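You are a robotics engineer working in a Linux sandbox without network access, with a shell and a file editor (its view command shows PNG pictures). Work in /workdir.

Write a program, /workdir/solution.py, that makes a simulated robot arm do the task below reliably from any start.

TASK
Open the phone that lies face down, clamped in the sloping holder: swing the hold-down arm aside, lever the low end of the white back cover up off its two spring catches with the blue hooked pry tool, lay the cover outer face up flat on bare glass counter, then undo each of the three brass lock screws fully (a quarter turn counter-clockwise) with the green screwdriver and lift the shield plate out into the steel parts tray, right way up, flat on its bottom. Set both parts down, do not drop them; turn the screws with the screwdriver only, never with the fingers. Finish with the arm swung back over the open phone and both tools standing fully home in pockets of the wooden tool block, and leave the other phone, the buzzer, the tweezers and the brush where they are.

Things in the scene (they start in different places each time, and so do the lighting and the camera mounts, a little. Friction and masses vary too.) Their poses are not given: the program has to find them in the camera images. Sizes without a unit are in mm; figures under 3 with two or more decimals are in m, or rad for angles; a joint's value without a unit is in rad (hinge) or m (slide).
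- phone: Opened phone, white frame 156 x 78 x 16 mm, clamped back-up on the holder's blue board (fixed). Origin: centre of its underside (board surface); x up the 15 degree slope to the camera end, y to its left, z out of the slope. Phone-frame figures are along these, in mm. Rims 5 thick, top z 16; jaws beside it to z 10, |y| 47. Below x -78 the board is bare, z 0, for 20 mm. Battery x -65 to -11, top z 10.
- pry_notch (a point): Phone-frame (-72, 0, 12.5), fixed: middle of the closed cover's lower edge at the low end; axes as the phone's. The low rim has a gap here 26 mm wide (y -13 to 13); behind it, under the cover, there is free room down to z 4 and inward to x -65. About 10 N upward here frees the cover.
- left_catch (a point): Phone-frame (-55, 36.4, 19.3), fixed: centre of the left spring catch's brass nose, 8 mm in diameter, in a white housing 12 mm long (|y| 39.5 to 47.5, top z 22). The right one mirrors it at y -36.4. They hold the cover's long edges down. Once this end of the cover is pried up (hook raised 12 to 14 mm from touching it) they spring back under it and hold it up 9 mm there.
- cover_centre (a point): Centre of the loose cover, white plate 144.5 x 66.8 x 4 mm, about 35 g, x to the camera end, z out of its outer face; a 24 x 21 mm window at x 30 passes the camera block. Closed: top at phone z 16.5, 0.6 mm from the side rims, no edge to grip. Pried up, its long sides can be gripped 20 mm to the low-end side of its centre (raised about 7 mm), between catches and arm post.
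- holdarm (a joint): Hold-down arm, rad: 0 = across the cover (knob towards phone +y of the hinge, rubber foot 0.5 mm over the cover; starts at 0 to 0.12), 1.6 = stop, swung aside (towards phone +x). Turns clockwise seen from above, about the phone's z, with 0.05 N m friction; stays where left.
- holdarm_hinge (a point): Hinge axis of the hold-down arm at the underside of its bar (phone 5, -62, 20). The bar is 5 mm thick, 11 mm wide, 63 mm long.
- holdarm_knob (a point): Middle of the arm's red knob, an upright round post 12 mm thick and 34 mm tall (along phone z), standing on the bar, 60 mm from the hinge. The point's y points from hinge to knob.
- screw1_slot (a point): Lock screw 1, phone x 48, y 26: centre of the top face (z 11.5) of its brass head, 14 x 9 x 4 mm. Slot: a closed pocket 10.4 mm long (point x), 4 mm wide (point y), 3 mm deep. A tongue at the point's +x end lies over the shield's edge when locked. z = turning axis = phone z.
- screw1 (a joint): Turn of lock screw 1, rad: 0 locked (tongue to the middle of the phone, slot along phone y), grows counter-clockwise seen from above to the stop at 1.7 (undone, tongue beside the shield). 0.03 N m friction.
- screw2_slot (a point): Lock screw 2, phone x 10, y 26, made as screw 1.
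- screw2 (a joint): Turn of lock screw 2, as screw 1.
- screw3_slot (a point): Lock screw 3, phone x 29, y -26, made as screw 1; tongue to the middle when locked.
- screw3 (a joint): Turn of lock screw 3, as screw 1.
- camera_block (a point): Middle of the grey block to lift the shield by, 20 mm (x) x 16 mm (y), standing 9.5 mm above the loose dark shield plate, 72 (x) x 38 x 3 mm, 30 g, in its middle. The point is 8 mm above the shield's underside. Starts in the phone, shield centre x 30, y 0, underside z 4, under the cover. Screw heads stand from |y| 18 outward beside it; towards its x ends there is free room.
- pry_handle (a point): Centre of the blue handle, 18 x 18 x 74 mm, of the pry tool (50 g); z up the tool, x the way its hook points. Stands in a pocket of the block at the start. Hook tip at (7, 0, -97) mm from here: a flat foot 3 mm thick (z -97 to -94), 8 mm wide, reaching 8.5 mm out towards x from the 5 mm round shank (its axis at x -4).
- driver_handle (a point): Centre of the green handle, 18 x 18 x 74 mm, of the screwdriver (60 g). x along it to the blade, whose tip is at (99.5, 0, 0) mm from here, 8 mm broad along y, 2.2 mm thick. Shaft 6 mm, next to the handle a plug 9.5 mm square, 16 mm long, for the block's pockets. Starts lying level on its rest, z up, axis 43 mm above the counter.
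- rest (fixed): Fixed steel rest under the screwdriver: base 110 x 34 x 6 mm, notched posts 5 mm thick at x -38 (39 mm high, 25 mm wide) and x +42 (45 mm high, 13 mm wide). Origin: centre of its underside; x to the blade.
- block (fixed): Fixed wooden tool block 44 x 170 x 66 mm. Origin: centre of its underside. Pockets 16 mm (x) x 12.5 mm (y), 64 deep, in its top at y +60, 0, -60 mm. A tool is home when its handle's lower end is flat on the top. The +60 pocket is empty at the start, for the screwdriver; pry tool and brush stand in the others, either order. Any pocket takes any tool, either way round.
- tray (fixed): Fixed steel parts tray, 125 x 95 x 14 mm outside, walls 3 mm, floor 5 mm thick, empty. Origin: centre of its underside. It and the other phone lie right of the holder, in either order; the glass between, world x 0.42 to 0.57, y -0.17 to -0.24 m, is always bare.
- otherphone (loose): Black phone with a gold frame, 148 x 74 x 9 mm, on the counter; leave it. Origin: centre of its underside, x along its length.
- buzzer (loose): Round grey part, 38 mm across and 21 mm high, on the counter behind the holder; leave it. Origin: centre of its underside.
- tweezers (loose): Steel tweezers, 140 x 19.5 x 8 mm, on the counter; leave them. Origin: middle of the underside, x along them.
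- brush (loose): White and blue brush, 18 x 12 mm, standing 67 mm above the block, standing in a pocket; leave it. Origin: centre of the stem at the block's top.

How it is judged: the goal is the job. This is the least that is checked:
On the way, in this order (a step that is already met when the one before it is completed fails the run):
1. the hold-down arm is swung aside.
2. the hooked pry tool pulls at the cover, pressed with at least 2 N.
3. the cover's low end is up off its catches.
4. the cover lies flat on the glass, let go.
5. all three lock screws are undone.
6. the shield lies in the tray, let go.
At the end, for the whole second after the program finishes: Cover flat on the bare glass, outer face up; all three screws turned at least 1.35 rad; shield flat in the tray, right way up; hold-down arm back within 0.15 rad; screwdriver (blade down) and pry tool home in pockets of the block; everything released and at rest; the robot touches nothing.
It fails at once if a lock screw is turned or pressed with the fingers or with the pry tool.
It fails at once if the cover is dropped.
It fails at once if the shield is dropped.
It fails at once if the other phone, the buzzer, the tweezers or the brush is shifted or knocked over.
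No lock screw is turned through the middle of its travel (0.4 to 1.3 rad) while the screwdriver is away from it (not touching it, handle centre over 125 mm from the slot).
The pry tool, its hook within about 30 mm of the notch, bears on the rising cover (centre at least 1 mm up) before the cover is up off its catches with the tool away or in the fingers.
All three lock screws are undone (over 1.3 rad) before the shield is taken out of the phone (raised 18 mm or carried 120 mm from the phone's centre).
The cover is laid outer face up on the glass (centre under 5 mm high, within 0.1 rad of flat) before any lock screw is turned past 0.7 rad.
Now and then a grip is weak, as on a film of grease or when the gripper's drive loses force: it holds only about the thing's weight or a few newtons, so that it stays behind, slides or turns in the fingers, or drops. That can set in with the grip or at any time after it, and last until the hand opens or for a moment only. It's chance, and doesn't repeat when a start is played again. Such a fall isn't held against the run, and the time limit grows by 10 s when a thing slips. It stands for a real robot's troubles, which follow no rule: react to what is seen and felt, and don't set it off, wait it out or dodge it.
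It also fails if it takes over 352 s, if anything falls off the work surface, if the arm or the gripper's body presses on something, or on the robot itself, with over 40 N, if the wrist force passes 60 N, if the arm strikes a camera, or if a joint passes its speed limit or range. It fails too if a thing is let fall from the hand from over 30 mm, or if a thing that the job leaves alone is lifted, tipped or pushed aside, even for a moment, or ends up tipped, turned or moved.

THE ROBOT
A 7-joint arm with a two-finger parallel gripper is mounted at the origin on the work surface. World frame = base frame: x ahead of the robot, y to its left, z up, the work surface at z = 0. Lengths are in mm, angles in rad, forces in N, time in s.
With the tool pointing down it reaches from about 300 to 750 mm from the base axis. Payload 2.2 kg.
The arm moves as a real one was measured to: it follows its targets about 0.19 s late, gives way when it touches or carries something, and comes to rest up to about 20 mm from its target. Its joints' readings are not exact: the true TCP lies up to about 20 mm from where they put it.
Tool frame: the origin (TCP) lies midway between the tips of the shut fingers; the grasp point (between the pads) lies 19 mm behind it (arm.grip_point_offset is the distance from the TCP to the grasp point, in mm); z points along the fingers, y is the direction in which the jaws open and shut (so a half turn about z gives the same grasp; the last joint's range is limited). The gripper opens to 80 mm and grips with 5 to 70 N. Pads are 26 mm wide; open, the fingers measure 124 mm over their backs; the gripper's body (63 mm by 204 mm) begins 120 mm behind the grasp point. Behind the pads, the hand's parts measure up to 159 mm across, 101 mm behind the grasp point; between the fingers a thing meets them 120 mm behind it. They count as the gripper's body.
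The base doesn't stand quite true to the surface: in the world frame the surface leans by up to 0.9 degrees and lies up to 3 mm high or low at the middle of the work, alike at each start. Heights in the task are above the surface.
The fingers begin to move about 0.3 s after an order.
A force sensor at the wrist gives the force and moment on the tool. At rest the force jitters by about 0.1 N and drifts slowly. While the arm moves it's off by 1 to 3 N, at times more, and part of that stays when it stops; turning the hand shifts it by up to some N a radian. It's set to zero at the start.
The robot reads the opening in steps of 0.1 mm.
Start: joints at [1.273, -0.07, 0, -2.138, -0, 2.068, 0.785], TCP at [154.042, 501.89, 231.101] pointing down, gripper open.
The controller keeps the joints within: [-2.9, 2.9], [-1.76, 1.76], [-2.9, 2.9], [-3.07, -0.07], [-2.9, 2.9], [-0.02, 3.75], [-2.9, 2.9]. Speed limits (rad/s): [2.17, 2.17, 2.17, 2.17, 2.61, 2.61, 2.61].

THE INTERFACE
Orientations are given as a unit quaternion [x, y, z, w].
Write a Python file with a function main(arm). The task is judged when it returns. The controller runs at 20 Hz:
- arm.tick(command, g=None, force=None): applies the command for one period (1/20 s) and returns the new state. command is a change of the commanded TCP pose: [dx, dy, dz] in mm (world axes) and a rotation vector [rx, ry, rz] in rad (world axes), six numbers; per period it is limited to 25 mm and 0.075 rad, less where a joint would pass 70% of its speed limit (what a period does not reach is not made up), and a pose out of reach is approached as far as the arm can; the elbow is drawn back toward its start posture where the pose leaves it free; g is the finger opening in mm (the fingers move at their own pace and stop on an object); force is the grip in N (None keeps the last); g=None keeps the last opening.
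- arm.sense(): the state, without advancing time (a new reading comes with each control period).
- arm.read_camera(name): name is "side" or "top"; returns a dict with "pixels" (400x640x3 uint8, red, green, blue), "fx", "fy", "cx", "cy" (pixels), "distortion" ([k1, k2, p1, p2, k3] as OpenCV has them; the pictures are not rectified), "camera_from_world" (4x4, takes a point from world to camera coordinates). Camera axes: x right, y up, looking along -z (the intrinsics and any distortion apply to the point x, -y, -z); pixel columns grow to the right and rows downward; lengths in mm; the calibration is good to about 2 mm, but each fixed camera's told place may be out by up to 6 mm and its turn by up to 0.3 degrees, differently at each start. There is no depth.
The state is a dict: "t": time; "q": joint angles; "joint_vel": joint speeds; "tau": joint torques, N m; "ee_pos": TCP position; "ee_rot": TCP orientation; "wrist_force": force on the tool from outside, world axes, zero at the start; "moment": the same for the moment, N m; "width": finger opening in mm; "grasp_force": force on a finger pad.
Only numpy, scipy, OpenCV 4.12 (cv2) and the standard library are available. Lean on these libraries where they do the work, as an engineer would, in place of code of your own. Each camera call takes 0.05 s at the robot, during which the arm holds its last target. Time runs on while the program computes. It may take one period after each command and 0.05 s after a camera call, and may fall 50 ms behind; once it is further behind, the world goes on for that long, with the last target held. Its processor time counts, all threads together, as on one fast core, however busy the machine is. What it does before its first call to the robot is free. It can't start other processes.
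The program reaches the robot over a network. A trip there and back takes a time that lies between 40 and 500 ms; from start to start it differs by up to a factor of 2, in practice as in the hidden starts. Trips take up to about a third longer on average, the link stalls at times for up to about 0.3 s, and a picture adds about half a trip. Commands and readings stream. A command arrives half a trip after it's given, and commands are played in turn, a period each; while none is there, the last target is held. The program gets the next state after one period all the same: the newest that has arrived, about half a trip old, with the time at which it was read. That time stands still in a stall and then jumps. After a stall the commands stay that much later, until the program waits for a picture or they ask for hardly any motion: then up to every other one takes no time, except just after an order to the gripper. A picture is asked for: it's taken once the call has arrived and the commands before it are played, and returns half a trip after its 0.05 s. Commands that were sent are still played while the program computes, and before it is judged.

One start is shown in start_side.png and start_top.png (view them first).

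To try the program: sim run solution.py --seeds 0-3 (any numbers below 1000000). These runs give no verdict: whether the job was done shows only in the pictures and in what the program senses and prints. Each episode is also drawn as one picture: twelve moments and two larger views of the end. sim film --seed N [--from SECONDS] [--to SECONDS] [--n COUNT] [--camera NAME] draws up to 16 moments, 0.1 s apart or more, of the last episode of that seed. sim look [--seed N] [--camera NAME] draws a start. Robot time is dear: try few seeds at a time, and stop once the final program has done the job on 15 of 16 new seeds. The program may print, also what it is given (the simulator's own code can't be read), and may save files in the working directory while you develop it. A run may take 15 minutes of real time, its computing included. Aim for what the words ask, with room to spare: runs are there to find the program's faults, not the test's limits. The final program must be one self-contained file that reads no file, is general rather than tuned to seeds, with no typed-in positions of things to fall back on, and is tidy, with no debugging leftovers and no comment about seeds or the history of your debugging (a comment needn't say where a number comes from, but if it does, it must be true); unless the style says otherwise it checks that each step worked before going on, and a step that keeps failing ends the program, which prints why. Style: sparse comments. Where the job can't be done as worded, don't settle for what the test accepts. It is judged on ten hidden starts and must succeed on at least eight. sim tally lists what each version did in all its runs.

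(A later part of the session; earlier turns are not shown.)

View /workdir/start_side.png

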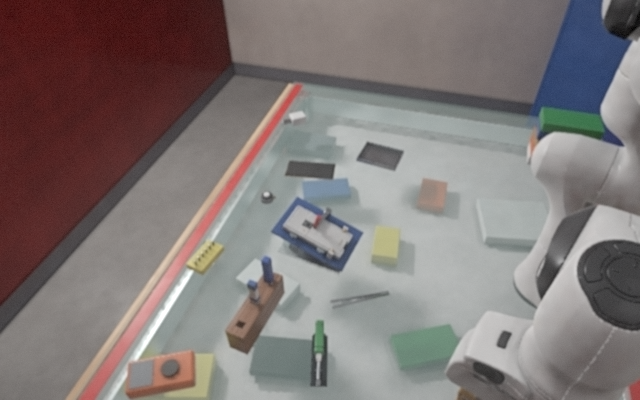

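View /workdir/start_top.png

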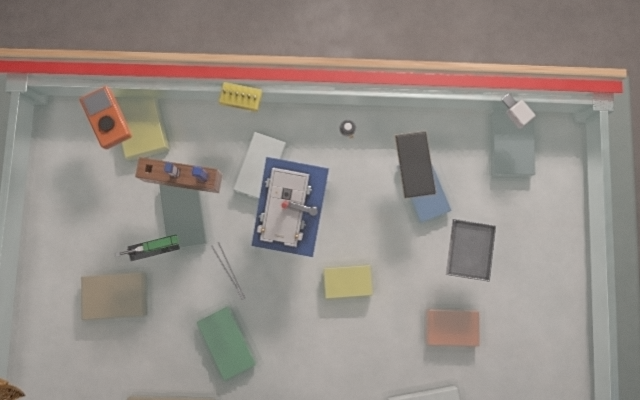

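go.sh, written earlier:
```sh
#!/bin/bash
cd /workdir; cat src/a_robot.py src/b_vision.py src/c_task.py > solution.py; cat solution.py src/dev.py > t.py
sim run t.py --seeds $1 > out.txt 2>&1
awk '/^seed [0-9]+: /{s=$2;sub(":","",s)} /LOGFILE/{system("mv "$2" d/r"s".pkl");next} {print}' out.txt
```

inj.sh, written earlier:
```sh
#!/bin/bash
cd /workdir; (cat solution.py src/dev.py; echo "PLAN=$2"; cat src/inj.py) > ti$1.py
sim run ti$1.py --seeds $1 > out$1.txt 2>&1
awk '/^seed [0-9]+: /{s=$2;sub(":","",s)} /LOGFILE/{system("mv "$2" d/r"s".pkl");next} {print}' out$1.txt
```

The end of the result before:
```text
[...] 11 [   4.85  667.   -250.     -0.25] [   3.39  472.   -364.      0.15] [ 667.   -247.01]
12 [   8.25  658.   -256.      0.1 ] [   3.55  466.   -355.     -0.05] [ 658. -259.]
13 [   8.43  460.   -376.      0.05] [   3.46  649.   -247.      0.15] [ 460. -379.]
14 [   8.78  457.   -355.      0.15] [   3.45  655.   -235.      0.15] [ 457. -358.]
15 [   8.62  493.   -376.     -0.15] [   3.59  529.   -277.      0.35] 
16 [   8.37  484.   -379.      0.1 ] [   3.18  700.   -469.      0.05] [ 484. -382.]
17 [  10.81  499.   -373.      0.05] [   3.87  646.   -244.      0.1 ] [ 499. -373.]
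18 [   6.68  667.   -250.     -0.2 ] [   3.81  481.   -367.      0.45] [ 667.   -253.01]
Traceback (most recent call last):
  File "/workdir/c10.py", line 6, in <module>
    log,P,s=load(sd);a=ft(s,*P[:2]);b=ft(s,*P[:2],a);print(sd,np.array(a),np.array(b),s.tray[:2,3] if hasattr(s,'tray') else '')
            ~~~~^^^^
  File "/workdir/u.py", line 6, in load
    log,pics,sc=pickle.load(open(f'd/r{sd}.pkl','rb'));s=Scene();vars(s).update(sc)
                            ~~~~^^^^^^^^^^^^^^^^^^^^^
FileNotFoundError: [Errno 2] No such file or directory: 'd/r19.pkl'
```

```bash
cd /workdir && wc -l src/*.py && cat src/a_robot.py && cat go.sh inj.sh
```

```bash
cd /workdir && cat src/b_vision.py
```

```bash
cd /workdir && cat src/c_task.py
```

```text
  327 src/a_robot.py
  354 src/b_vision.py
  509 src/c_task.py
   49 src/dev.py
   15 src/inj.py
   33 src/t1.py
   19 src/t2.py
 1306 total
"""Open the clamped phone: pry off its cover, undo the lock screws, lift the shield out."""
from collections import deque
from copy import copy

import cv2
import numpy as np
from scipy.ndimage import gaussian_filter1d, map_coordinates
from scipy.spatial.transform import Rotation

DT = 0.05
EX, EY, EZ = np.eye(3)
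PI = np.pi


class Failed(Exception):
    """A step keeps failing."""


class Setback(Exception):
    """This try at a step went wrong: a weak grip, a miss, something in the way."""


# ---------------------------------------------------------------- geometry

def pose(p=(0, 0, 0), rotvec=(0, 0, 0)):
    T = np.eye(4)
    T[:3, :3] = cv2.Rodrigues(np.asarray(rotvec, float))[0]
    T[:3, 3] = p
    return T


def at(x=0, y=0, z=0, yaw=0):
    return pose((x, y, z), (0, 0, yaw))


def turn(axis, angle):
    return pose(rotvec=axis * angle)


def shifted(T, d):
    return pose(d) @ T


def apply(T, P):
    return np.asarray(P, float) @ T[:3, :3].T + T[:3, 3]


def twist(A, B):
    """Translation and rotation vector, in world axes, that take pose B to pose A."""
    turned = Rotation.from_matrix(A[:3, :3] @ B[:3, :3].T).as_rotvec()
    return np.r_[A[:3, 3] - B[:3, 3], turned]


def moved(T, d):
    out = pose(rotvec=d[3:]) @ T
    out[:3, 3] = T[:3, 3] + d[:3]
    return out


inv, norm = np.linalg.inv, np.linalg.norm
DOWN = turn(EX, PI)


# ---------------------------------------------------------------- the arm

LINKS = list(zip([0, 0, 0, 82.5, -82.5, 0, 88], [333, 0, 316, 0, 384, 0, 0],
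                 np.array([0, -1, 1, 1, -1, 1, 1]) * PI / 2))
TCP = at(z=312.3, yaw=-PI / 4)
FLANGE = np.array([0, 0, -205.3])
START_Q = np.array([1.273, -0.07, 0, -2.138, 0, 2.068, 0.785])
JOINT_MIDDLE = np.array([0, 0, 0, -1.57, 0, 1.865, 0])
JOINT_SPAN = np.array([2.9, 1.76, 2.9, 1.5, 2.9, 1.885, 2.9])
METRES = np.array([1e-3, 1e-3, 1e-3, 1, 1, 1])

# Measured on this arm: reading offsets, controller gains, joint friction.
JOINT_OFFSET = np.array([0, 7.4, 5.0, -1.4, 30.7, -12.7, 7.4]) * 1e-3
JOINT_K, TOOL_K = np.diag([40., 30, 50, 25, 35, 25, 10]), np.diag([400.] * 3 + [15] * 3)
JOINT_D, TOOL_D = np.diag([4., 6, 5, 5, 3, 2, 1]), np.diag([37.] * 3 + [2] * 3)
JOINT_M, WRIST_MASS = np.diag([0.3, 0.6, 0.3, 0.1, 0.01, 0, 0.03]), 3.5
FRICTION = np.array([0.8, 1.13, 0.8, 0.97, 0.73, 0.85, 0.46])
TORQUE_BIAS = np.array([-0.035, 0.11, -0.025, -0.51, 0.21, -0.127, 0.072])
SAG_WEIGHT, SAG_CENTRE = 3.32, np.array([-60, -29, -135])
ELBOW_PULL = 0.035 * np.array([0, 1, 1, 1, 1, 1, 0])


def kinematics(q):
    """TCP pose and Jacobian (m, rad) for joint angles q."""
    T, axes, origins = np.eye(4), np.empty((7, 3)), np.empty((7, 3))
    for i, (a, d, alpha) in enumerate(LINKS):
        c, s, ca, sa = np.cos(q[i]), np.sin(q[i]), np.cos(alpha), np.sin(alpha)
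        T = T @ [[c, -s, 0, a], [s * ca, c * ca, -sa, -d * sa], [s * sa, c * sa, ca, d * ca], [0, 0, 0, 1]]
        axes[i], origins[i] = T[:3, 2], T[:3, 3]
    T = T @ TCP
    return T, np.vstack([np.cross(axes, T[:3, 3] - origins).T * 1e-3, axes.T])


def true_kinematics(q):
    return kinematics(q + JOINT_OFFSET)


def self_motion(J):
    n = np.linalg.svd(J)[2][-1]
    return n if n[2] > 0 else -n


def reach(q, T, model):
    for _ in range(3):
        now, J = model(q)
        q = q + np.linalg.pinv(J) @ (twist(T, now) * METRES)
    return q


class Servo:
    """Makes the soft arm follow a true TCP pose by offsetting its target against friction and lag.

    It keeps a copy of the controller's joint target, as only changes of that can be commanded.
    """

    def __init__(self, arm):
        self.arm = arm
        self.command = START_Q.copy()
        self.state = arm.sense()
        self.reference = np.array(self.state['q'])
        self.history = deque([self.reference] * 12, 12)
        self.trim = np.zeros(7)
        self.advance = np.zeros(7)
        self.load, self.push, self.tip = 0.0, np.zeros(3), np.zeros(3)
        self.opening, self.squeeze = None, None
        self.forces, self.zero = deque(maxlen=8), np.zeros(3)
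        self.read(self.state)
        self.target = self.pose

    def read(self, state):
        self.fresh = state['t'] > self.state['t']
        self.state = state
        self.pose = true_kinematics(np.array(state['q']))[0]
        if self.fresh or not self.forces:
            self.forces.append(np.array(state['wrist_force']))

    def step(self, target=None, trim=False):
        if target is not None:
            self.target = target
        T, J = true_kinematics(self.reference)
        n = self_motion(J)
        advance = reach(self.reference, self.target, true_kinematics) - self.reference
        if np.abs(advance).max() > 0.3 or np.any(np.abs(self.command - JOINT_MIDDLE) > JOINT_SPAN):
            raise Failed('a pose is out of reach')

        # The link's delay varies, so compare with the closest recent reference.
        errors = np.array(self.history)[:-3] - self.state['q']
        error = errors[np.argmin(norm(errors, axis=1))]
        elbow = n * (n @ error)
        error = error - elbow
        self.reference = self.reference - 0.2 * elbow
        self.history = deque(np.array(self.history) - 0.2 * elbow, 12)

        def jacobian_at(point):
            return np.vstack([J[:3] - np.cross(T[:3, :3] @ point, J[3:].T).T * 1e-3, J[3:]])

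        Jf = jacobian_at(FLANGE)
        K, D = JOINT_K + Jf.T @ TOOL_K @ Jf, JOINT_D + Jf.T @ TOOL_D @ Jf
        if trim and self.fresh and np.abs(self.state['joint_vel'][1::2]).max() < 0.012 and norm(error) < 0.015:
            self.trim = np.clip(self.trim + 0.06 * K @ error, -0.6, 0.6)
        self.trim *= np.exp(-2 * norm(advance[:6]))
        inertia = (JOINT_M + WRIST_MASS * Jf[:3].T @ Jf[:3]) @ (advance - self.advance) / DT ** 2
        self.advance = advance
        steady = (TORQUE_BIAS + self.trim + inertia.clip(-3, 3) + SAG_WEIGHT * jacobian_at(SAG_CENTRE)[2]
                  + self.load * J[2] + self.push @ jacobian_at(self.tip)[:3])

        # The elbow can't be commanded: find the self-motion that agrees with its target.
        sent, Jc = kinematics(self.command)
        nc = self_motion(Jc)
        drifted = self.command + nc * (nc @ (ELBOW_PULL * (START_Q - self.command)))
        wish, creep = advance + 0.2 * error, 6e-5
        knees = (np.array([[-creep], [creep]]) - wish) / np.where(np.abs(n) < 1e-6, 1e-6, n)
        swings = np.unique(np.clip(np.r_[knees.ravel(), -1, 1], -0.05, 0.05))

        def joint_target(swing):
            v = advance + np.multiply.outer(swing, n)
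            slip = np.clip((v + 0.2 * error) / creep, -1, 1)
            torque = 0.95 * FRICTION * slip + v @ D / DT + steady
            return self.reference + v + torque @ inv(K)

        swing = np.interp(0, np.maximum.accumulate((joint_target(swings) - drifted) @ nc), swings)
        change = joint_target(swing) - drifted
        d = twist(kinematics(drifted + change)[0], sent)
        d /= max(1, norm(d[:3]) / 23, norm(d[3:]) / 0.07, np.abs(change).max() / 0.06)
        self.command = reach(drifted, moved(sent, d), kinematics)
        self.reference = self.reference + advance + n * swing
        self.history.append(self.reference)
        self.read(self.arm.tick(d, self.opening, self.squeeze))


def to_coordinates(T):
    """Position, tilt from straight down, and a yaw unwrapped to suit the last joint's range."""
    axis = np.cross(-EZ, T[:3, 2])
    tilt = axis * np.arccos(np.clip(-T[2, 2], -1, 1)) / max(norm(axis), 1e-9)
    level = pose(rotvec=-tilt) @ T
    yaw = (np.arctan2(level[1, 0], level[0, 0]) + 2.3) % (2 * PI) - 2.3
    return np.r_[T[:3, 3], tilt[:2], yaw]


def from_coordinates(c):
    return pose(c[:3], (c[3], c[4], 0)) @ at(yaw=c[5]) @ DOWN


def smooth(u):
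    u = np.clip(u, 0, 1)
    return u ** 3 * (10 - 15 * u + 6 * u * u)


class Robot(Servo):
    """Moves, guarded moves and the gripper. Raises Setback when a watched grip weakens or is lost."""

    def __init__(self, arm):
        super().__init__(arm)
        self.gripped, self.wary = None, False

    def step(self, target=None, trim=False):
        before = self.target
        super().step(target, trim)
        if self.gripped is None:
            return
        if self.width() < self.gripped - 6.5:
            self.gripped, self.load, problem = None, 0.0, 'it slipped out of the fingers'
        elif self.wary and self.weak():
            problem = 'the grip went weak'
        else:
            return
        self.wary, self.push = False, np.zeros(3)
        speed = twist(self.target, before)
        for share in (0.7, 0.4, 0.15):
            super().step(moved(self.target, share * speed))
        raise Setback(problem)

    def weak(self):
        return self.state['grasp_force'] < 0.8 * self.squeeze

    def width(self):
        return self.state['width']

    def force(self, samples=2):
        return np.mean(list(self.forces)[-samples:], 0) - self.zero

    def tare(self):
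        self.zero = self.zero + self.force(5)

    def wait(self, seconds):
        for _ in range(round(seconds / DT)):
            self.step()

    def move(self, *poses, speed=330, limit=None):
        """Blends through the poses; gives up if the force passes the limit."""
        points = np.array([to_coordinates(T) for T in (self.target, *poses)])
        legs = np.diff(points, axis=0)
        length = norm(legs[:, :3], axis=1)
        times = np.max([1.9 * length / speed, np.sqrt(length / 100), 1.9 * norm(legs[:, 3:5], axis=1) / 0.6,
                        1.9 * abs(legs[:, 5]) / 1.1], axis=0).clip(0.35)
        overlap = 0.3 * np.minimum(times[:-1], times[1:])
        starts = np.r_[0, np.cumsum(times[:-1] - overlap)]
        if limit:
            self.tare()
        for t in np.arange(DT, starts[-1] + times[-1] + DT, DT):
            self.step(from_coordinates(points[0] + smooth((t - starts) / times) @ legs))
            if limit and norm(self.force()) > limit:
                self.move(self.pose)
                raise Setback('something is in the way')

    def settle(self, tolerance=0.8, seconds=1.6):
        calm, tip = 0, np.r_[self.tip, 1]
        for i in range(round(seconds / DT)):
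            self.step(trim=i > 5)
            close = norm((self.pose - self.target) @ tip) < tolerance
            calm = calm + self.fresh if close and np.abs(self.state['joint_vel'][1::2]).max() < 0.015 else 0
            if calm >= 3 and i > 5:
                break
        self.tare()

    def touch(self, direction, distance, speed=12, force=1.5):
        """Advances until something pushes back; returns the hand's pose then, or None."""
        start, travel, aside, tip = self.target, 0, np.zeros(3), np.r_[self.tip, 1]
        contact = None
        for i in range(round((distance / speed + 3) / DT)):
            travel = min(distance + 5, travel + speed * DT * min(1, (i + 1) / 4) * self.fresh)
            self.step(shifted(start, direction * travel + aside))
            offset = ((self.pose - start) @ tip)[:3]
            done = offset @ direction
            if norm(self.force(3)) < 0.7:
                aside = np.clip(aside - 0.07 * self.fresh * (offset - done * direction), -1.5, 1.5)
            if min(-self.force(1) @ direction, -self.force(3) @ direction * 1.5) > force:
                contact = self.pose
            if contact is not None or done > distance:
                break
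        self.step(shifted(start, direction * done + aside))
        return contact

    def fingers(self, opening, squeeze=None, wait=True):
        """Orders an opening and returns the width at which the fingers stop."""
        self.opening, self.squeeze = opening, squeeze or self.squeeze
        widths = deque(maxlen=4)
        for i in range(60 if wait else 0):
            self.step()
            if self.fresh:
                widths.append(self.width())
            if abs(self.width() - opening) < 1.5 or i > 22 and np.ptp(widths) < 0.15:
                break
        return self.width()

    def grip(self, size, squeeze, weight):
        """Closes on a thing that is still supported; a grip that feels weak is taken again."""
        opening = self.opening
        for _ in range(4):
            width = self.fingers(0, squeeze)
            if not size - 8 < width < size + 2:
                self.fingers(opening)
                raise Setback(f'the fingers closed to {width:.0f} mm, not to {size:.0f} mm')
            if self.state['grasp_force'] > 0.92 * squeeze:
                self.gripped, self.wary, self.load = width, True, weight
                return
            print('The grip feels weak; taking it again.')
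            self.fingers(opening)
        raise Setback('the grip stays weak')

    def release(self, opening):
        self.gripped, self.wary, self.load = None, False, 0.0
        self.push, self.tip = np.zeros(3), np.zeros(3)
        self.fingers(opening)
#!/bin/bash
cd /workdir; cat src/a_robot.py src/b_vision.py src/c_task.py > solution.py; cat solution.py src/dev.py > t.py
sim run t.py --seeds $1 > out.txt 2>&1
awk '/^seed [0-9]+: /{s=$2;sub(":","",s)} /LOGFILE/{system("mv "$2" d/r"s".pkl");next} {print}' out.txt
#!/bin/bash
cd /workdir; (cat solution.py src/dev.py; echo "PLAN=$2"; cat src/inj.py) > ti$1.py
sim run ti$1.py --seeds $1 > out$1.txt 2>&1
awk '/^seed [0-9]+: /{s=$2;sub(":","",s)} /LOGFILE/{system("mv "$2" d/r"s".pkl");next} {print}' out$1.txt
```

```text


# ---------------------------------------------------------------- cameras

# The counter's plane in the arm's frame, measured by touch and sight.
COUNTER = pose((0, 0, -0.2), (0.0071, -0.0049, 0))
BLUE, BROWN, GREEN = np.array([-1, 0, 1.]), np.array([1, -0.6, -0.4]), np.array([-0.6, 1, -0.4])
ORANGE, RED, LIGHT = np.array([1, 0, -1.]), np.array([1, -1, 0.]), np.ones(3) / 3
COVER_WHITE = np.array([0.6, -0.9, 0.6])


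def box(x, y, z):
    return np.array([[a, b, c] for a in x for b in y for c in z], float)


def bar(length, width, height):
    return box(*[(-s / 2, s / 2) for s in (length, width, height)])


FINGERS = np.array([[x, side * half, z - 1.45] for x in (-11.9, 11.9) for side in (-1, 1) for z, half in
                    zip((0, -10, -20, -35, -50, -70, -95, -118), (2, 7.4, 13.5, 20.8, 26.6, 32.4, 36.5, 38))])
HAND_BOXES = [((-40, -110, -215), (40, 110, -134)), ((-55, -55, -460), (55, 55, -200))]


class Picture:
    def __init__(self, data, name, hand, fix, balance):
        self.name, self.hand, self.fix = name, hand, fix
        pixels = data['pixels'].astype(np.float32)
        self.pixels = pixels * np.float32(balance)
        self.told = np.array(data['camera_from_world'])
        self.focal, self.centre = np.array([data['fx'], data['fy']]), np.array([data['cx'], data['cy']])
        self.lens = np.array(data['distortion'])

    def view(self):
        d = self.fix[self.name]
        return pose(d[:3], d[3:]) @ self.told

    def eye(self):
        return inv(self.view())[:3, 3]

    def project(self, P):
        X = apply(self.view(), P)
        u = X[..., :2] * (-1, 1) / X[..., 2:]
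        r2 = (u * u).sum(-1, keepdims=True)
        return u * (1 + r2 * (self.lens[0] + r2 * (self.lens[1] + r2 * self.lens[4]))) * self.focal + self.centre

    def at_pixels(self, u):
        grid = np.float32(u).reshape(len(u), -1, 2)
        return cv2.remap(self.pixels, grid, None, cv2.INTER_LINEAR, borderMode=cv2.BORDER_REPLICATE
                         ).reshape(u.shape[:-1] + (3,))

    def colours(self, P):
        return self.at_pixels(self.project(P))

    def plan(self, frame, xs, ys):
        """The picture resampled on a grid in the xy plane of a frame."""
        x, y = np.meshgrid(xs, ys, indexing='ij')
        return self.colours(apply(frame, np.stack([x, y, 0 * x], -1)))

    def behind_hand(self, P):
        local = apply(inv(self.hand), P)
        ray = apply(inv(self.hand), self.eye()) - local
        hidden = np.zeros(len(P), bool)
        for low, high in HAND_BOXES:
            a, b = (low - local) / ray, (high - local) / ray
            hidden |= np.minimum(a, b).max(1).clip(0) < np.maximum(a, b).min(1)
        return hidden

    def outline(self, T, corners, tint, reach_px, keep=None):
        """Points on the silhouette of a convex body, their normals, and where the edge is seen."""
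        u = self.project(apply(T, corners))
        hull = cv2.convexHull(np.float32(u), returnPoints=False)[:, 0]
        points, normals = [], []
        for a, b in zip(hull, np.roll(hull, -1)):
            d = u[b] - u[a]
            count = int(norm(d) / 2 + 0.5)
            normal = np.array([d[1], -d[0]]) / norm(d)
            s = (np.arange(count)[:, None] + 0.5) / max(count, 1)
            points.append(corners[a] * (1 - s) + corners[b] * s)
            normals.append(np.tile(normal * np.sign(normal @ (u[a] - u.mean(0))), (count, 1)))
        P, n = np.vstack(points), np.vstack(normals)
        u = self.project(apply(T, P))
        r = np.arange(-reach_px - 3, reach_px + 3.01, 0.25)
        profile = self.at_pixels(u[:, None] + r[:, None] * n[:, None])
        if abs(tint.sum()) > 0.5:  # brightness edges are blurred in linear light
            profile = 100 * (profile / 160) ** 2.2
        profile = profile @ tint
        slope = -4 * gaussian_filter1d(profile, 2.5, order=1)
        row, i = np.arange(len(P)), slope[:, 12:-12].argmax(1) + 12
        before, peak, after = slope[row, i - 1], slope[row, i], slope[row, i + 1]
        offset = r[i] + 0.125 * (before - after) / (before - 2 * peak + after - 1e-9)
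        good = (peak > 3) & (peak >= before) & (peak >= after) & ~self.behind_hand(apply(T, P))
        good &= (u > 4).all(1) & (u < (635, 395)).all(1)
        if keep:
            good &= keep(P, profile[row, i + 12])
        return P[good], n[good], (u + offset[:, None] * n)[good]


def fit_outlines(parts, sigma, prepare, reaches=(6, 4, 2.5, 2, 2)):
    """Adjusts parameters with the given spreads until the outlines of the parts lie on edges.

    A part is (picture, pose function, corners, tint, filter); prepare installs the parameters.
    """
    z = np.zeros(len(sigma))
    for reach_px in reaches:
        prepare(z * sigma)
        seen = [(pic, where, *pic.outline(where(), corners, tint, reach_px, keep))
                for pic, where, corners, tint, keep in parts]

        def residual(z):
            prepare(z * sigma)
            return np.concatenate([((pic.project(apply(where(), P)) - u) * n).sum(1) for pic, where, P, n, u in seen])

        r = residual(z)
        J = np.stack([(residual(z + 1e-3 * e) - r) / 1e-3 for e in np.eye(len(z))], 1)
        scale, dz = 0.08 * reach_px ** 2, np.zeros(len(z))
        for _ in range(8):
            w = 1 / (1 + ((r + J @ dz) / scale) ** 2) / min(3 * scale, 1.5) ** 2
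            dz = -np.linalg.solve(J.T @ (w[:, None] * J) + np.eye(len(z)), J.T @ (w * r) + z)
        z = z + dz
    r = residual(z)
    return z * sigma, np.split(r, np.cumsum([len(s[2]) for s in seen])[:-1])


def best_match(image, xs, ys, template, size, yaws):
    """Place and yaw at which a pattern, a function of its own x and y, best matches a plan."""
    cell = xs[1] - xs[0]
    best = (-np.inf,)
    for yaw in yaws:
        c, s = np.cos(yaw), np.sin(yaw)
        nx, ny = np.ceil(np.abs([[c, s], [s, c]]) @ size / 2 / cell).astype(int)
        x, y = np.mgrid[-nx:nx + 1, -ny:ny + 1] * cell
        u, v = c * x + s * y, c * y - s * x
        inside = (abs(u) <= size[0] / 2) & (abs(v) <= size[1] / 2)
        pattern = np.float32(template(u, v))
        pattern = (pattern - pattern[inside].mean()) * inside
        pattern /= norm(pattern)
        kernel = np.float32(inside / inside.sum())
        match, mean = cv2.filter2D(image, -1, pattern), cv2.filter2D(image, -1, kernel)
        spread = np.sqrt(np.maximum(cv2.filter2D(image * image, -1, kernel) - mean ** 2, 0) + 9)
        score = match / spread / np.sqrt(inside.sum())
        i, j = np.unravel_index(score.argmax(), score.shape)
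        best = max(best, (score[i, j], xs[i], ys[j], yaw))
    return best[0], np.array(best[1:])


def rectangle(length, width, x0=0, y0=0):
    return lambda x, y: np.clip(np.minimum(length / 2 - abs(x - x0), width / 2 - abs(y - y0)) / 3 + 0.5, 0, 1)


# ---------------------------------------------------------------- the scene

SLOPE, BOARD_HEIGHT = np.radians(15), 50.5
BOARD = box((-97.7, 97.7), (-77.8, 57.8), (-5, 0))
BLOCK = box((-22, 22), (-85, 85), (0, 66))
HANDLE = bar(72.7, 16.1, 16.1)
XS, YS = np.arange(250, 800, 3.), np.arange(-520, 520, 3.)
YAWS = np.arange(-0.45, 0.46, 0.05)


def on_counter(place, height=0):
    return COUNTER @ at(place[0], place[1], height, place[2])


def counter_plan(picture, height, tint):
    return np.float32(picture.plan(COUNTER @ at(z=height), XS, YS) @ tint)


def joint_plan(pictures, height, tint):
    """A tint that both cameras see at the same place, which rules out things under the glass."""
    top, side = (counter_plan(picture, height, tint).clip(0) for picture in pictures)
    return np.sqrt(top * side)


def find(name, image, template, size, least, yaws=YAWS):
    score, place = best_match(image, XS, YS, template, size, yaws)
    if score < least:
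        raise Failed(f'cannot find the {name}')
    return place


class Scene:
    """Where things stand, and the corrections to the cameras' told poses."""

    def __init__(self):
        self.fix, self.balance = {'top': np.zeros(6), 'side': np.zeros(6)}, {}

    def picture(self, data, name, hand):
        if name not in self.balance:
            self.balance[name] = 160 / np.median(data['pixels'][120:380:4, 200:440:4], (0, 1))
        return Picture(data, name, hand, self.fix, self.balance[name])

    def survey(self, top, side):
        self.pictures = top, side
        board, phone = rectangle(190, 136, 0, -10), rectangle(150, 80)
        holder = find('holder', counter_plan(top, 55, BLUE), lambda x, y: board(x, y) - phone(x, y), (220, 180), 0.5)
        left = YS > holder[1] + 70
        block = find('tool block', joint_plan(self.pictures, 55, BROWN) * left, rectangle(48, 174), (80, 205), 0.45)
        driver = find('screwdriver', joint_plan(self.pictures, 45, GREEN) * left, rectangle(76, 20), (100, 46), 0.6,
                      YAWS + PI / 2)
        self.places = np.array([holder, block, driver])
        self.place(self.places)

    def place(self, places):
        self.phone = on_counter(places[0], BOARD_HEIGHT) @ turn(EY, -SLOPE)
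        self.block = on_counter(places[1])
        self.driver = on_counter(places[2], 43)

    def register(self, finger_pictures):
        """Fits both cameras and the three fixtures to the first pictures and to views of the shut fingers."""
        def prepare(x):
            self.fix.update(top=x[:6], side=x[6:12])
            self.place(self.places + x[12:].reshape(3, 3))

        def near_tips(P, beyond):
            return (P[:, 2] > -70) & (beyond < 20) & (beyond > -25)

        parts = []
        for pic in self.pictures:
            parts += [(pic, lambda: self.phone, BOARD, -LIGHT, None), (pic, lambda: self.block, BLOCK, -EZ, None),
                      (pic, lambda: self.driver, HANDLE, GREEN, None)]
        parts += [(pic, lambda pic=pic: pic.hand, FINGERS, ORANGE, near_tips) for pic in finger_pictures]
        sigma = np.r_[np.tile([3.5] * 3 + [0.003] * 3, 2), np.tile([8, 8, 0.05], 3)]
        _, residuals = fit_outlines(parts, sigma, prepare, (8, 6, 4, 2.5, 2, 2))
        for r in residuals[:2] + [np.concatenate(residuals[6:])]:
            if (abs(r) < 0.8).sum() < 35:
                raise Failed('the pictures do not agree with the model of the scene')
        top, side = self.pictures
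        self.tray = self.find_tray(top, side)
        self.pry_pocket = max((0, -60), key=lambda y: self.blueness(side, y))

    def find_tray(self, top, side):
        rims = [np.hypot(*np.gradient(cv2.GaussianBlur(counter_plan(pic, 13, LIGHT), (0, 0), 0.6))).clip(0, 20)
                for pic in (top, side)]
        edges = np.float32(np.sqrt(rims[0] * rims[1]) * (YS < self.phone[1, 3] - 110))
        x, y = np.mgrid[-28:29, -28:29] * 3.
        sides = [rectangle(110, 7, 0, d) for d in (-46, 46)] + [rectangle(7, 80, d) for d in (-61, 61)]
        best = (0,)
        for yaw in YAWS:
            u, v = np.cos(yaw) * x + np.sin(yaw) * y, np.cos(yaw) * y - np.sin(yaw) * x
            kernels = [np.float32(k / k.sum()) for k in (f(u, v) for f in sides + [rectangle(96, 66)])]
            *rim, floor = [cv2.filter2D(edges, -1, k) for k in kernels]
            score = (np.min(rim, 0) + np.mean(rim, 0)) / 2 - floor
            i, j = np.unravel_index(score.argmax(), score.shape)
            best = max(best, (score[i, j], XS[i], YS[j], yaw))
        if best[0] < 2:
            raise Failed('cannot find the tray')
        return on_counter(best[1:])

    def blueness(self, picture, pocket):
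        """The pry tool's handle is blue all the way down; the brush's stem is white."""
        colour = picture.colours(apply(self.block, [(0, pocket, z) for z in range(85, 112, 3)])).mean(0)
        return colour @ BLUE / colour.sum()

    def arm_angle(self, pictures):
        angles = np.arange(-0.1, 1.75, 0.02)
        points = np.array([apply(self.phone @ knob(a), [(0, 0, z) for z in range(30, 60, 4)]) for a in angles])
        return angles[sum((pic.colours(points) @ RED).mean(1) for pic in pictures).argmax()]

    def cover_edge(self, top):
        """Where the notch's shadow ends; the raised cover hides more of it."""
        xs = np.arange(-84, -64, 0.25)
        profile = (top.plan(self.phone @ at(z=16), xs, np.arange(-8, 9.)) @ LIGHT).mean(1)
        return xs[np.gradient(gaussian_filter1d(profile, 3)).argmax()]

    def screw_angle(self, top, x, y):
        grid, angles = np.arange(-16, 16.1, 0.8), np.arange(-0.3, 2.1, 0.03)
        brass = (top.plan(self.phone @ at(x, y, 10, -np.sign(y) * PI / 2), grid, grid) @ ORANGE).clip(0)
        u, v = np.meshgrid(grid, grid, indexing='ij')
        head = rectangle(21, 9, 3.5)
        return angles[np.argmax([(brass * head(c * u + s * v, c * v - s * u)).sum()
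                                 for c, s in zip(np.cos(angles), np.sin(angles))])]

    def standing_height(self, side, pocket, tint):
        """How far above home a tool's handle stands in a pocket, or None if it isn't there."""
        zs = np.arange(100, 185, 0.5)
        colours = side.colours(apply(self.block, [[(x, pocket, z) for x in (-3, 0, 3)] for z in zs])).mean(1)
        profile = gaussian_filter1d(colours @ tint / colours.sum(1), 3)
        level = profile[20:60].mean()
        if level < 0.025:
            return None
        return zs[60:][np.argmax(np.r_[profile[60:-1] < 0.3 * level, True])] - 151

    def changes(self, picture):
        """A copy of the picture that is white where it differs from the first one."""
        first = self.pictures[picture.name == 'side']
        change = copy(picture)
        change.pixels = (np.abs(cv2.GaussianBlur(picture.pixels - first.pixels, (0, 0), 0.8)) / 10).clip(0, 1)
        return change

    def find_cover(self, top, on_glass):
        """The cover's underside centre and a match score, on the glass or over the phone."""
        plate, window = rectangle(144.5, 66.8), rectangle(24, 21, 30)
        if on_glass:
            frame, xs, ys = COUNTER @ at(z=4), XS, np.arange(-450, self.phone[1, 3] - 70, 3.)
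        else:
            frame, xs, ys = self.phone @ at(z=21), np.arange(-110, 110, 2.), np.arange(-80, 80, 2.)
        score, (x, y, yaw) = best_match(np.float32(top.plan(frame, xs, ys) @ COVER_WHITE), xs, ys,
                                        lambda x, y: plate(x, y) - window(x, y), (165, 88), 2 * YAWS)
        return frame @ at(x, y, -4, yaw), score

    def remember_shield(self, top):
        xs, ys = np.arange(-33, 33.1, 1.5), np.arange(-15, 15.1, 1.5)
        self.shield_look = np.float32(top.plan(self.phone @ at(30, 0, 10), xs, ys) @ LIGHT)

    def find_shield(self, top, frame, length, width):
        """The shield's underside centre and a match score, on a plane around a frame's origin."""
        xs, ys = np.arange(-length, length, 1.5), np.arange(-width, width, 1.5)

        def look(x, y):
            return cv2.remap(self.shield_look, np.float32(y / 1.5 + 10), np.float32(x / 1.5 + 22), cv2.INTER_LINEAR,
                             borderMode=cv2.BORDER_REPLICATE)

        score, (x, y, yaw) = best_match(np.float32(top.plan(frame @ at(z=6), xs, ys) @ LIGHT), xs, ys,
                                        look, (66, 30), 2 * YAWS)
        return frame @ at(x, y, 0, yaw), score

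    def find_lying(self, top, side, tint):
        """The handle of a tool that lies somewhere, with x towards its tip; None if it isn't seen."""
        best, changes = (0,), (self.changes(top), self.changes(side))
        for height in (9, 26, 43, 60, 77):
            image = joint_plan((top, side), height, tint).clip(0, 40)
            if tint is BLUE:  # like the holder's board
                image *= joint_plan(changes, height, LIGHT)
            score, place = best_match(image, XS, YS, rectangle(76, 20), (100, 46), np.arange(0, PI, 0.15))
            best = max(best, (score, height, *place))
        if best[0] < 0.7:
            return None
        guess = on_counter(best[2:], best[1])
        found = [guess]

        def prepare(x):
            found[0] = guess @ pose(x[:3], (0, x[3], x[4]))

        fit_outlines([(pic, lambda: found[0], HANDLE, tint, None) for pic in (top, side)],
                     np.array([5, 5, 8, 0.2, 0.15]), prepare)
        level = inv(COUNTER) @ found[0]
        if level[2, 3] < 20 and abs(level[2, 0]) < 0.12:
            guess = on_counter((*level[:2, 3], np.arctan2(level[1, 0], level[0, 0])), 9)
            fit_outlines([(top, lambda: found[0], HANDLE, tint, None)], np.array([5, 5, 0, 0, 0.1]), prepare)

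        def shaft(T):
            """How much a thin bar beyond the handle stands out from what lies beside it."""
            xs = np.arange(44, 96, 2.)
            lines = [pic.plan(T, xs, np.arange(-14, 14.1, 2)) @ LIGHT for pic in (top, side)]
            return sum(np.median(np.abs(v[:, 5:10] - v[:, [0, -1]].mean(1)[:, None]).max(1) - abs(v[:, 0] - v[:, -1]) / 2)
                       for v in lines)

        return max((found[0], found[0] @ at(yaw=PI)), key=shaft)


def knob(angle):
    """The knob's foot on the board's plane, in the phone's frame."""
    return at(5, -62, 0, -angle) @ at(y=60)
```

```text


# ---------------------------------------------------------------- the job

SCREWS = (48, 26), (10, 26), (29, -26)
BARE_GLASS = on_counter((491, -203, 0))  # the patch that the task keeps free
PARK = kinematics(START_Q)[0]
COVER_GRIP = at(-12, 0, -1.4) @ DOWN
SHIELD_GRIP = at(z=4.5, yaw=PI / 2) @ DOWN
POCKET_SEARCH = [(0, 0), (0, 0), (0, 2.5), (0, -2.5), (1.5, 0), (-1.5, 0), (0, 5), (0, -5), (0, 8), (0, -8)]
SLOT_SEARCH = [(0, 0), (1.2, 0), (-1.2, 0), (0, 1.6), (0, -1.6), (1.2, 1.6), (-1.2, -1.6), (1.2, -1.6), (-1.2, 1.6)]


class Tool:
    """A tool's frame is at its tip, with z up the handle; length is from the tip to the handle."""

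    def __init__(self, name, tint, length, pocket, block):
        self.name, self.tint, self.length, self.pocket = name, tint, length, pocket
        self.home = block @ at(0, pocket, 66 - length)
        self.standing = False
        self.grip = at(z=length + 45, yaw=PI / 2) @ DOWN @ at(z=18.9)

    def turn_round(self):
        self.home, self.grip = self.home @ at(yaw=PI), at(yaw=PI) @ self.grip


def raised(T, height=190):
    return shifted(T, max(0, height - T[2, 3]) * EZ)


def repeat(what, action, tries=4):
    for _ in range(tries):
        try:
            return action()
        except Setback as setback:
            print(f'Setback while trying to {what}: {setback}.')
            reason = setback
    raise Failed(f'cannot {what}: {reason}')


class Job:
    def __init__(self, arm):
        self.arm, self.robot, self.scene = arm, Robot(arm), Scene()
        self.in_hand = np.eye(4)

    def run(self):
        self.survey()
        repeat('swing the arm aside', lambda: self.swing(1.6))
        repeat('pry the cover up', self.pry, 5)
        repeat('lay the cover down', self.lay_cover)
        repeat('undo the screws', self.unscrew, 5)
        repeat('put the shield in the tray', self.lay_shield)
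        repeat('swing the arm back', lambda: self.swing(0))
        for tool in (self.pry_tool, self.driver):
            tool.standing = False
            self.stand(tool)

    # ------------------------------------------------------------ looking

    def look(self, *names):
        data = [self.arm.read_camera(name) for name in names]
        self.robot.read(self.arm.sense())
        return [self.scene.picture(d, name, self.robot.pose) for d, name in zip(data, names)]

    def step_back_and_look(self):
        r = self.robot
        if norm(twist(r.target, PARK)) > 1:
            r.move(raised(r.target, 220), PARK, speed=450)
            r.wait(0.2)
        return self.look('top', 'side')

    def survey(self):
        r, s = self.robot, self.scene
        r.fingers(0, 20, wait=False)
        s.survey(*self.look('top', 'side'))
        views = []
        for thing, offset, lean, name in ((s.driver, (10, 0, 140), -0.1, 'top'),
                                          (s.phone, (-120, 60, 110), -0.55, 'top'),
                                          (s.phone, (-60, 0, 120), 0.3, 'side')):
            r.move(from_coordinates(np.r_[thing[:3, 3] + offset, lean, 0, PI / 2]))
            r.settle(2, 0.8)
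            views += self.look(name)
        s.register(views)
        self.knob_angle = s.arm_angle(s.pictures)
        self.cover, self.hook_backwards = None, False
        self.locked = list(SCREWS)
        self.shield = s.phone @ at(30, 0, 4)
        self.pry_tool = Tool('pry tool', BLUE, 60, s.pry_pocket, s.block)
        self.driver = Tool('screwdriver', GREEN, 62.5, 60, s.block)
        self.pry_tool.standing = True

    # ------------------------------------------------------------ holding things

    def take(self, grip, size, squeeze, weight):
        """Closes the fingers; grip is the hand's pose in the thing's frame."""
        self.robot.settle()
        self.robot.grip(size, squeeze, weight)
        self.hold(inv(grip))

    def hold(self, in_hand):
        self.in_hand, self.robot.tip = in_hand, in_hand[:3, 3]

    def hand_for(self, frame):
        return frame @ inv(self.in_hand)

    def carry(self, *frames, **options):
        self.robot.move(*map(self.hand_for, frames), **options)

    def held_in(self, frame, hand=None):
        """Where the held thing's origin is in a frame."""
        return (inv(frame) @ (self.robot.pose if hand is None else hand) @ self.in_hand)[:3, 3]

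    def feel(self, frame, direction, distance, speed=10, force=1.2):
        contact = self.robot.touch(frame[:3, :3] @ direction, distance, speed, force)
        if contact is None:
            raise Setback('nothing was felt where something should be')
        return self.held_in(frame, contact)

    def transfer(self, lift, *route, opening):
        """Lifts a flat thing by a vector, takes it along the route and sets it down at its end."""
        r, start = self.robot, self.robot.target @ self.in_hand
        try:
            try:
                self.carry(shifted(start, lift), speed=35, limit=8)
            except Setback:
                if r.gripped:
                    r.wary = False
                    self.carry(start, speed=35)
                raise
            r.wary = False
            self.carry(*route[:-1], route[-1] @ at(z=22))
            r.settle(2)
            self.feel(route[-1], -EZ, 34, 14, 3)
            r.wait(0.3)
        finally:
            r.release(opening)
            r.move(r.target @ at(z=-45))

    # ------------------------------------------------------------ the hold-down arm

    def swing(self, goal):
        r, s = self.robot, self.scene

        def hand(angle, z):
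            return s.phone @ knob(angle) @ at(z=z, yaw=PI / 2) @ DOWN

        start, end = self.knob_angle, goal + 0.01
        r.fingers(40, 10, wait=False)
        r.move(raised(r.target), raised(hand(start, 85), 170), hand(start, 75))
        r.move(hand(start, 38), speed=100)
        r.fingers(11.5)
        for u in np.linspace(0, 1, 64):
            r.step(hand(start + (end - start) * smooth(u), 38))
        r.wait(0.5)
        r.fingers(36)
        r.move(hand(end, 90))
        self.knob_angle = s.arm_angle(self.step_back_and_look())
        if abs(self.knob_angle - goal) > 0.09:
            raise Setback(f'it stands at {self.knob_angle:.2f} rad')

    # ------------------------------------------------------------ the tools

    def use(self, tool, work):
        """Draws the tool, does the work and puts the tool back, whatever happens in between."""
        r = self.robot
        self.stand(tool)
        try:
            self.take_standing(tool)
            self.carry(tool.home @ at(z=85), speed=110)
            return work()
        finally:
            self.put_back(tool)

    def take_standing(self, tool, height=0):
        r = self.robot
        hand = tool.home @ at(z=height) @ tool.grip
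        tool.standing = False
        r.fingers(40, wait=False)
        r.move(raised(r.target), hand @ at(z=-90), hand @ at(z=-60))
        r.move(hand, speed=110, limit=8)
        self.take(tool.grip, 18, 60, 0.55)

    def put_back(self, tool):
        r = self.robot
        firm, r.wary, r.push = r.wary, False, np.zeros(3)
        try:
            if r.gripped:
                x, y, z = self.held_in(tool.home)
                if np.hypot(x, y) > 20:
                    self.carry(raised(r.target @ self.in_hand, 120), tool.home @ at(-55, 0, 115), tool.home @ at(z=105))
                tool.standing = self.seat(tool, firm) and firm
        except Setback as setback:
            print(f'Setback while putting the {tool.name} back: {setback}.')
            if r.gripped:
                raise Failed(f'the {tool.name} does not go into its pocket') from None
        r.release(36)
        r.move(raised(r.target), speed=200)

    def seat(self, tool, firm):
        """Lowers the held tool into its pocket; says whether it was felt to go fully home."""
        r, home = self.robot, tool.home
        down, hover = -home[:3, 2], 68 if firm else 85
        search = POCKET_SEARCH if abs(r.target[2, 2]) > 0.9 else [(2.5 * y, x) for x, y in POCKET_SEARCH]
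        for dx, dy in search:
            if self.held_in(home)[2] > 42:
                self.carry(home @ at(dx, dy, hover))
            r.settle(0.4)
            for depth, speed in ((54, 10), (12, 26), (-8, 11)):
                contact = r.touch(down, self.held_in(home)[2] - depth, speed, 0.9 if r.weak() else 2.5)
                if contact is not None:
                    break
            z = self.held_in(home, contact)[2]
            if z < 42:
                break
            hover = z + 6
        else:
            raise Setback('the pocket was not found')
        for i in range(60 if z > 4 else 0):
            r.push = home[:3, :3] @ (3 * np.cos(0.3 * i), 3 * np.sin(0.3 * i), -2)
            r.step(self.hand_for(home @ at(z=z - 3)))
            z = self.held_in(home)[2]
            if z < 1.5:
                break
        r.push = np.zeros(3)
        r.wait(0.4)
        return abs(z) < 4

    def stand(self, tool):
        """Makes sure that the tool is home in its pocket, wherever it is now."""
        r, s = self.robot, self.scene
        for _ in range(5):
            if tool.standing:
                return
            top, side = self.step_back_and_look()
            height = s.standing_height(side, tool.pocket, tool.tint)
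            if height is not None and height < 9:
                tool.standing = True
                return
            try:
                if height is not None:
                    try:
                        self.take_standing(tool, height)
                    finally:
                        self.put_back(tool)
                    continue
                handle = s.find_lying(top, side, tool.tint)
                if handle is None:
                    raise Failed(f'cannot find the {tool.name}')
                self.pick_up(tool, handle)
            except Setback as setback:
                print(f'Setback while standing the {tool.name} up: {setback}.')
        if not tool.standing:
            raise Failed(f'cannot get the {tool.name} home')

    def take_lying(self, handle, lean):
        """Grips a lying handle with the hand leaning back from its tip; returns the grip."""
        r = self.robot
        clearance = (inv(COUNTER) @ handle)[2, 3] - 2.5 - 13 * np.sin(lean)
        grip = turn(EY, -lean) @ DOWN @ at(z=min(11, clearance / np.cos(lean)))
        if not lean and not -1.2 < to_coordinates(handle @ grip)[5] < 2.8:
            grip = grip @ at(yaw=PI)
        hand = handle @ grip
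        r.fingers(40, wait=False)
        r.move(raised(r.target), raised(hand @ at(z=-45)), hand @ at(z=-45))
        try:
            r.move(hand, speed=70, limit=7)
            self.take(grip, 18, 60, 0.55)
        except Setback:
            r.move(hand @ at(z=-45))
            raise
        return grip

    def pick_up(self, tool, handle):
        """A fallen tool is first laid in the open, in front of the holder, and stood up from there."""
        s = self.scene
        clearing = on_counter((s.phone[0, 3] - 175, s.phone[1, 3] - 100, PI / 2), 9)
        from_rest, from_clearing = twist(handle, s.driver), twist(handle, clearing)
        if norm(from_rest[:3]) < 4 and norm(from_rest[3:]) < 0.1:
            self.stand_up(tool, s.driver)
        elif norm(from_clearing[:3]) < 20 and norm(from_clearing[3:]) < 0.3:
            self.stand_up(tool, handle)
        else:
            self.take_lying(handle, 0)
            self.transfer(15 * EZ, raised(handle, 175), raised(clearing, 175), clearing, opening=36)

    def stand_up(self, tool, handle):
        """Takes a lying tool aslant, steeply enough for the hand to clear the block, and pockets it."""
        r = self.robot
        grip = self.take_lying(handle, np.radians(25))
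        self.hold(inv(grip) @ at(37 + tool.length) @ turn(EY, -PI / 2) @ at(yaw=PI))
        start, end = r.target, self.hand_for(tool.home @ at(z=100))
        try:
            try:
                r.move(shifted(start, 14 * EZ), speed=35)
            except Setback:
                if r.gripped:
                    r.move(start, speed=35)
                raise
            r.wary = False
            midway = np.r_[apply(tool.home, (-125, -10, 0))[:2], 225, 0, -0.25, 2.4]
            r.move(raised(start, 180), from_coordinates(midway), end)
            tool.standing = self.seat(tool, not r.weak())
        except Setback:
            if r.gripped and norm(twist(r.target, start)[:3]) > 5:
                raise Failed(f'the {tool.name} does not go into its pocket') from None
            raise
        finally:
            r.release(36)
            back = r.target @ at(z=-45)
            r.move(back, raised(back, 200))

    # ------------------------------------------------------------ the cover

    def pry(self):
        s = self.scene
        if self.hook_backwards:
            self.pry_tool.turn_round()
            self.hook_backwards = False
        pull = self.use(self.pry_tool, self.lever_cover)
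        self.stand(self.pry_tool)
        if pull < 1.5 and s.cover_edge(*self.look('top')) > s.cover_edge(s.pictures[0]) - 1:
            raise Setback('the cover is still shut')

    def lever_cover(self):
        """Returns the force at which the catches gave."""
        r, phone = self.robot, self.scene.phone
        self.carry(self.pry_tool.home @ at(-55, 0, 110), phone @ at(-89, 0, 75), phone @ at(-89, 0, 10))
        r.settle(1.5)
        board = phone @ at(z=self.feel(phone, -EZ, 22)[2])
        self.cover = board @ at(72.5, 0, 12.5) @ turn(EY, 0.07) @ at(-74.5)
        try:
            self.carry(board @ at(-85, 0, 6.3))
            r.settle()
            x = self.feel(board, EX, 20)[0] - 1.2
            if x < -76.5:
                self.hook_backwards = True
                raise Setback('the hook does not go under the cover')
            self.carry(board @ at(x, 0, 6.3))
            r.wait(0.4)
            r.tare()
            # Slowly until the catches give; then the shank follows the cover's edge so that the hook stays in.
            goal, pull = 8.5, 0
            while (z := self.held_in(board)[2]) < 20.5:
                giving = z > 11.8
                goal += 0.5 if giving else 0.15
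                lead = min(goal, z + 2)
                if goal - lead > 24:
                    raise Setback('the cover does not give')
                r.push = board[:3, :3] @ (3 * giving, 0, 0.7 * (goal - lead))
                r.step(self.hand_for(board @ at(x + 2.5 * giving, 0, lead)))
                pull = max(pull, -r.force(4) @ board[:3, 2])
            r.push = 1.5 * board[:3, 0]
            self.carry(board @ at(x + 2.5, 0, 23.3))
            r.wait(0.6)
            return pull
        finally:
            r.push, wary, r.wary = np.zeros(3), r.wary, False
            if r.gripped:
                x, _, z = self.held_in(board)
                z = np.clip(z - 7, 6, 15)
                self.carry(board @ at(x - 2, 0, z), speed=20)
                self.carry(board @ at(-90, 0, z), speed=60)
                self.carry(board @ at(-90, 0, 40))
                r.wary = wary

    def lay_cover(self):
        r, s = self.robot, self.scene
        cover, goal, gripped = self.cover, BARE_GLASS, False
        r.fingers(77, wait=False)
        try:
            r.move(raised(r.target), raised(cover @ COVER_GRIP), cover @ at(z=14) @ COVER_GRIP)
            r.settle(1.2)
            r.touch(-cover[:3, 2], 12, 14, 2)
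            if r.force()[2] < 1:
                r.move(cover @ COVER_GRIP)
            self.take(COVER_GRIP, 66.8, 24, 0.35)
            gripped = True
            self.transfer(14 * s.phone[:3, 2], raised(cover, 135), raised(goal, 135), goal, opening=80)
        except Setback as setback:
            print(f'Setback while moving the cover: {setback}.')
        top, _ = self.step_back_and_look()
        (on_glass, glass_score), (on_phone, phone_score) = (s.find_cover(top, where) for where in (True, False))
        if glass_score > 0.5 and norm(twist(on_glass, goal)[:3]) < 12:
            return
        if phone_score > 0.6:
            x, y, _ = apply(inv(cover), on_phone[:3, 3])
            if np.hypot(x, y) > 7 or abs(twist(on_phone, cover)[5]) > 0.08:
                self.cover = on_phone
            elif not gripped:  # it has sunk back between the catches
                repeat('pry the cover up again', self.pry, 2)
        elif glass_score > 0.55:
            self.cover = on_glass @ at(z=2)
        else:
            raise Failed('cannot find the cover')
        raise Setback('it is not on the bare glass')

    # ------------------------------------------------------------ the screws

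    def unscrew(self):
        s = self.scene
        if len(self.locked) == 3 and not self.driver.standing and not hasattr(s, 'shield_look'):
            s.remember_shield(*self.look('top'))
            try:
                self.stand_up(self.driver, s.driver)
            except Setback as setback:
                print(f'Setback while standing the screwdriver up: {setback}.')
        try:
            self.use(self.driver, self.turn_screws)
        except Setback as setback:
            print(f'Setback at the screws: {setback}.')
        self.stand(self.driver)
        top, = self.look('top')
        self.angles = {screw: s.screw_angle(top, *screw) for screw in SCREWS}
        self.locked = [screw for screw in SCREWS if self.angles[screw] < 1.53]
        if self.locked:
            raise Setback(f'{len(self.locked)} still locked')
        s.remember_shield(top)

    def probe_rim(self):
        """Feels the rim with the blade, both ways round, to place the phone and the blade in the hand."""
        r, phone = self.robot, self.scene.phone
        self.carry(self.driver.home @ at(-55, 0, 115), phone @ at(75.5, 24, 75), phone @ at(75.5, 24, 25))
        r.settle(1)
        phone = phone @ at(z=self.feel(phone, -EZ, 20)[2] - 16)
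        self.carry(phone @ at(75.5, 24, 20))
        walls = []
        for yaw in (0, PI):
            self.carry(phone @ at(66.5, 24, 20, yaw), phone @ at(66.5, 24, 13, yaw))
            r.settle(1)
            x = self.feel(phone, EX, 11, 8, 0.9)[0]
            self.carry(phone @ at(x - 5, 25, 13, yaw))
            r.settle(1)
            y = self.feel(phone, EY, 11, 8, 0.9)[1]
            self.carry(phone @ at(x - 5, y - 4, 13, yaw), phone @ at(66.5, 24, 20, yaw))
            walls.append(np.array([x, y]))
        self.hold(self.in_hand @ at(*(walls[1] - walls[0]) / 2))
        x, y = np.mean(walls, 0) - (73, 34)
        broad_along_y = x - y > 0
        half_blade = (1.1, 4) if broad_along_y else (4, 1.1)
        return phone @ at(x + half_blade[0], y + half_blade[1]), PI if broad_along_y else -PI / 2

    def turn_screws(self):
        r = self.robot
        try:
            phone, yaw = self.probe_rim()
            for screw in self.locked:
                angle = getattr(self, 'angles', {}).get(screw, 0)
                self.turn_screw(phone @ at(*screw, 0, yaw), angle if angle > 0.3 else 0)
        finally:
            r.push, wary, r.wary = np.zeros(3), r.wary, False
            if r.gripped and self.held_in(self.scene.phone)[2] < 50:
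                r.move(r.target @ at(z=-35))
            r.wary = wary and r.gripped is not None

    def turn_screw(self, axis, start):
        r = self.robot
        self.carry(axis @ at(z=24, yaw=start), axis @ at(z=14.5, yaw=start))
        for dx, dy in SLOT_SEARCH:
            slot = axis @ at(yaw=start) @ at(dx, dy)
            self.carry(slot @ at(z=14.5))
            r.settle(0.35)
            if 7.6 < self.feel(slot, -EZ, 10, 8, 1.5)[2] < 9.3:
                break
        else:
            raise Setback('a slot was not found')
        # The blade has play in the slot, so it turns further than the screw's 1.7 rad.
        r.push = -3 * axis[:3, 2]
        for u in np.linspace(0, 1, 76):
            r.step(self.hand_for(slot @ at(z=8, yaw=(2.25 - start) * smooth(u))))
        r.wait(0.3)
        r.push = np.zeros(3)
        self.carry(slot @ at(z=8.5, yaw=1.9 - start))
        self.carry(slot @ at(z=24, yaw=1.9 - start), speed=60)

    # ------------------------------------------------------------ the shield

    def lay_shield(self):
        r, s = self.robot, self.scene
        shield, goal = self.shield, s.tray @ at(z=4)
        r.fingers(34, wait=False)
        try:
            r.move(raised(r.target), raised(shield @ SHIELD_GRIP), shield @ at(z=22) @ SHIELD_GRIP)
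            r.settle(1.2)
            r.touch(-shield[:3, 2], 20, 16, 2)
            if r.force()[2] < 1:
                r.move(shield @ SHIELD_GRIP)
            self.take(SHIELD_GRIP, 20, 30, 0.3)
            self.transfer(16 * s.phone[:3, 2], raised(shield, 135), raised(goal, 135), goal, opening=36)
        except Setback as setback:
            print(f'Setback while moving the shield: {setback}.')
        top, _ = self.step_back_and_look()
        in_tray, score = s.find_shield(top, goal, 75, 60)
        corners = apply(inv(s.tray) @ in_tray, box((-36, 36), (-19, 19), (0,)))
        if score > 0.55 and (abs(corners[:, :2]) < (58, 43)).all():
            return
        between = on_counter(np.r_[(s.phone[:2, 3] + s.tray[:2, 3]) / 2, 0])
        places = [(in_tray, score), s.find_shield(top, s.phone @ at(z=4), 130, 80), s.find_shield(top, between, 220, 280)]
        self.shield, score = max(places, key=lambda place: place[1])
        if score < 0.55:
            raise Failed('cannot find the shield')
        raise Setback('it is not in the tray')


def main(arm):
    try:
        Job(arm).run()
        print('Done.')
    except Failed as problem:
        print('Stopped:', problem)
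```

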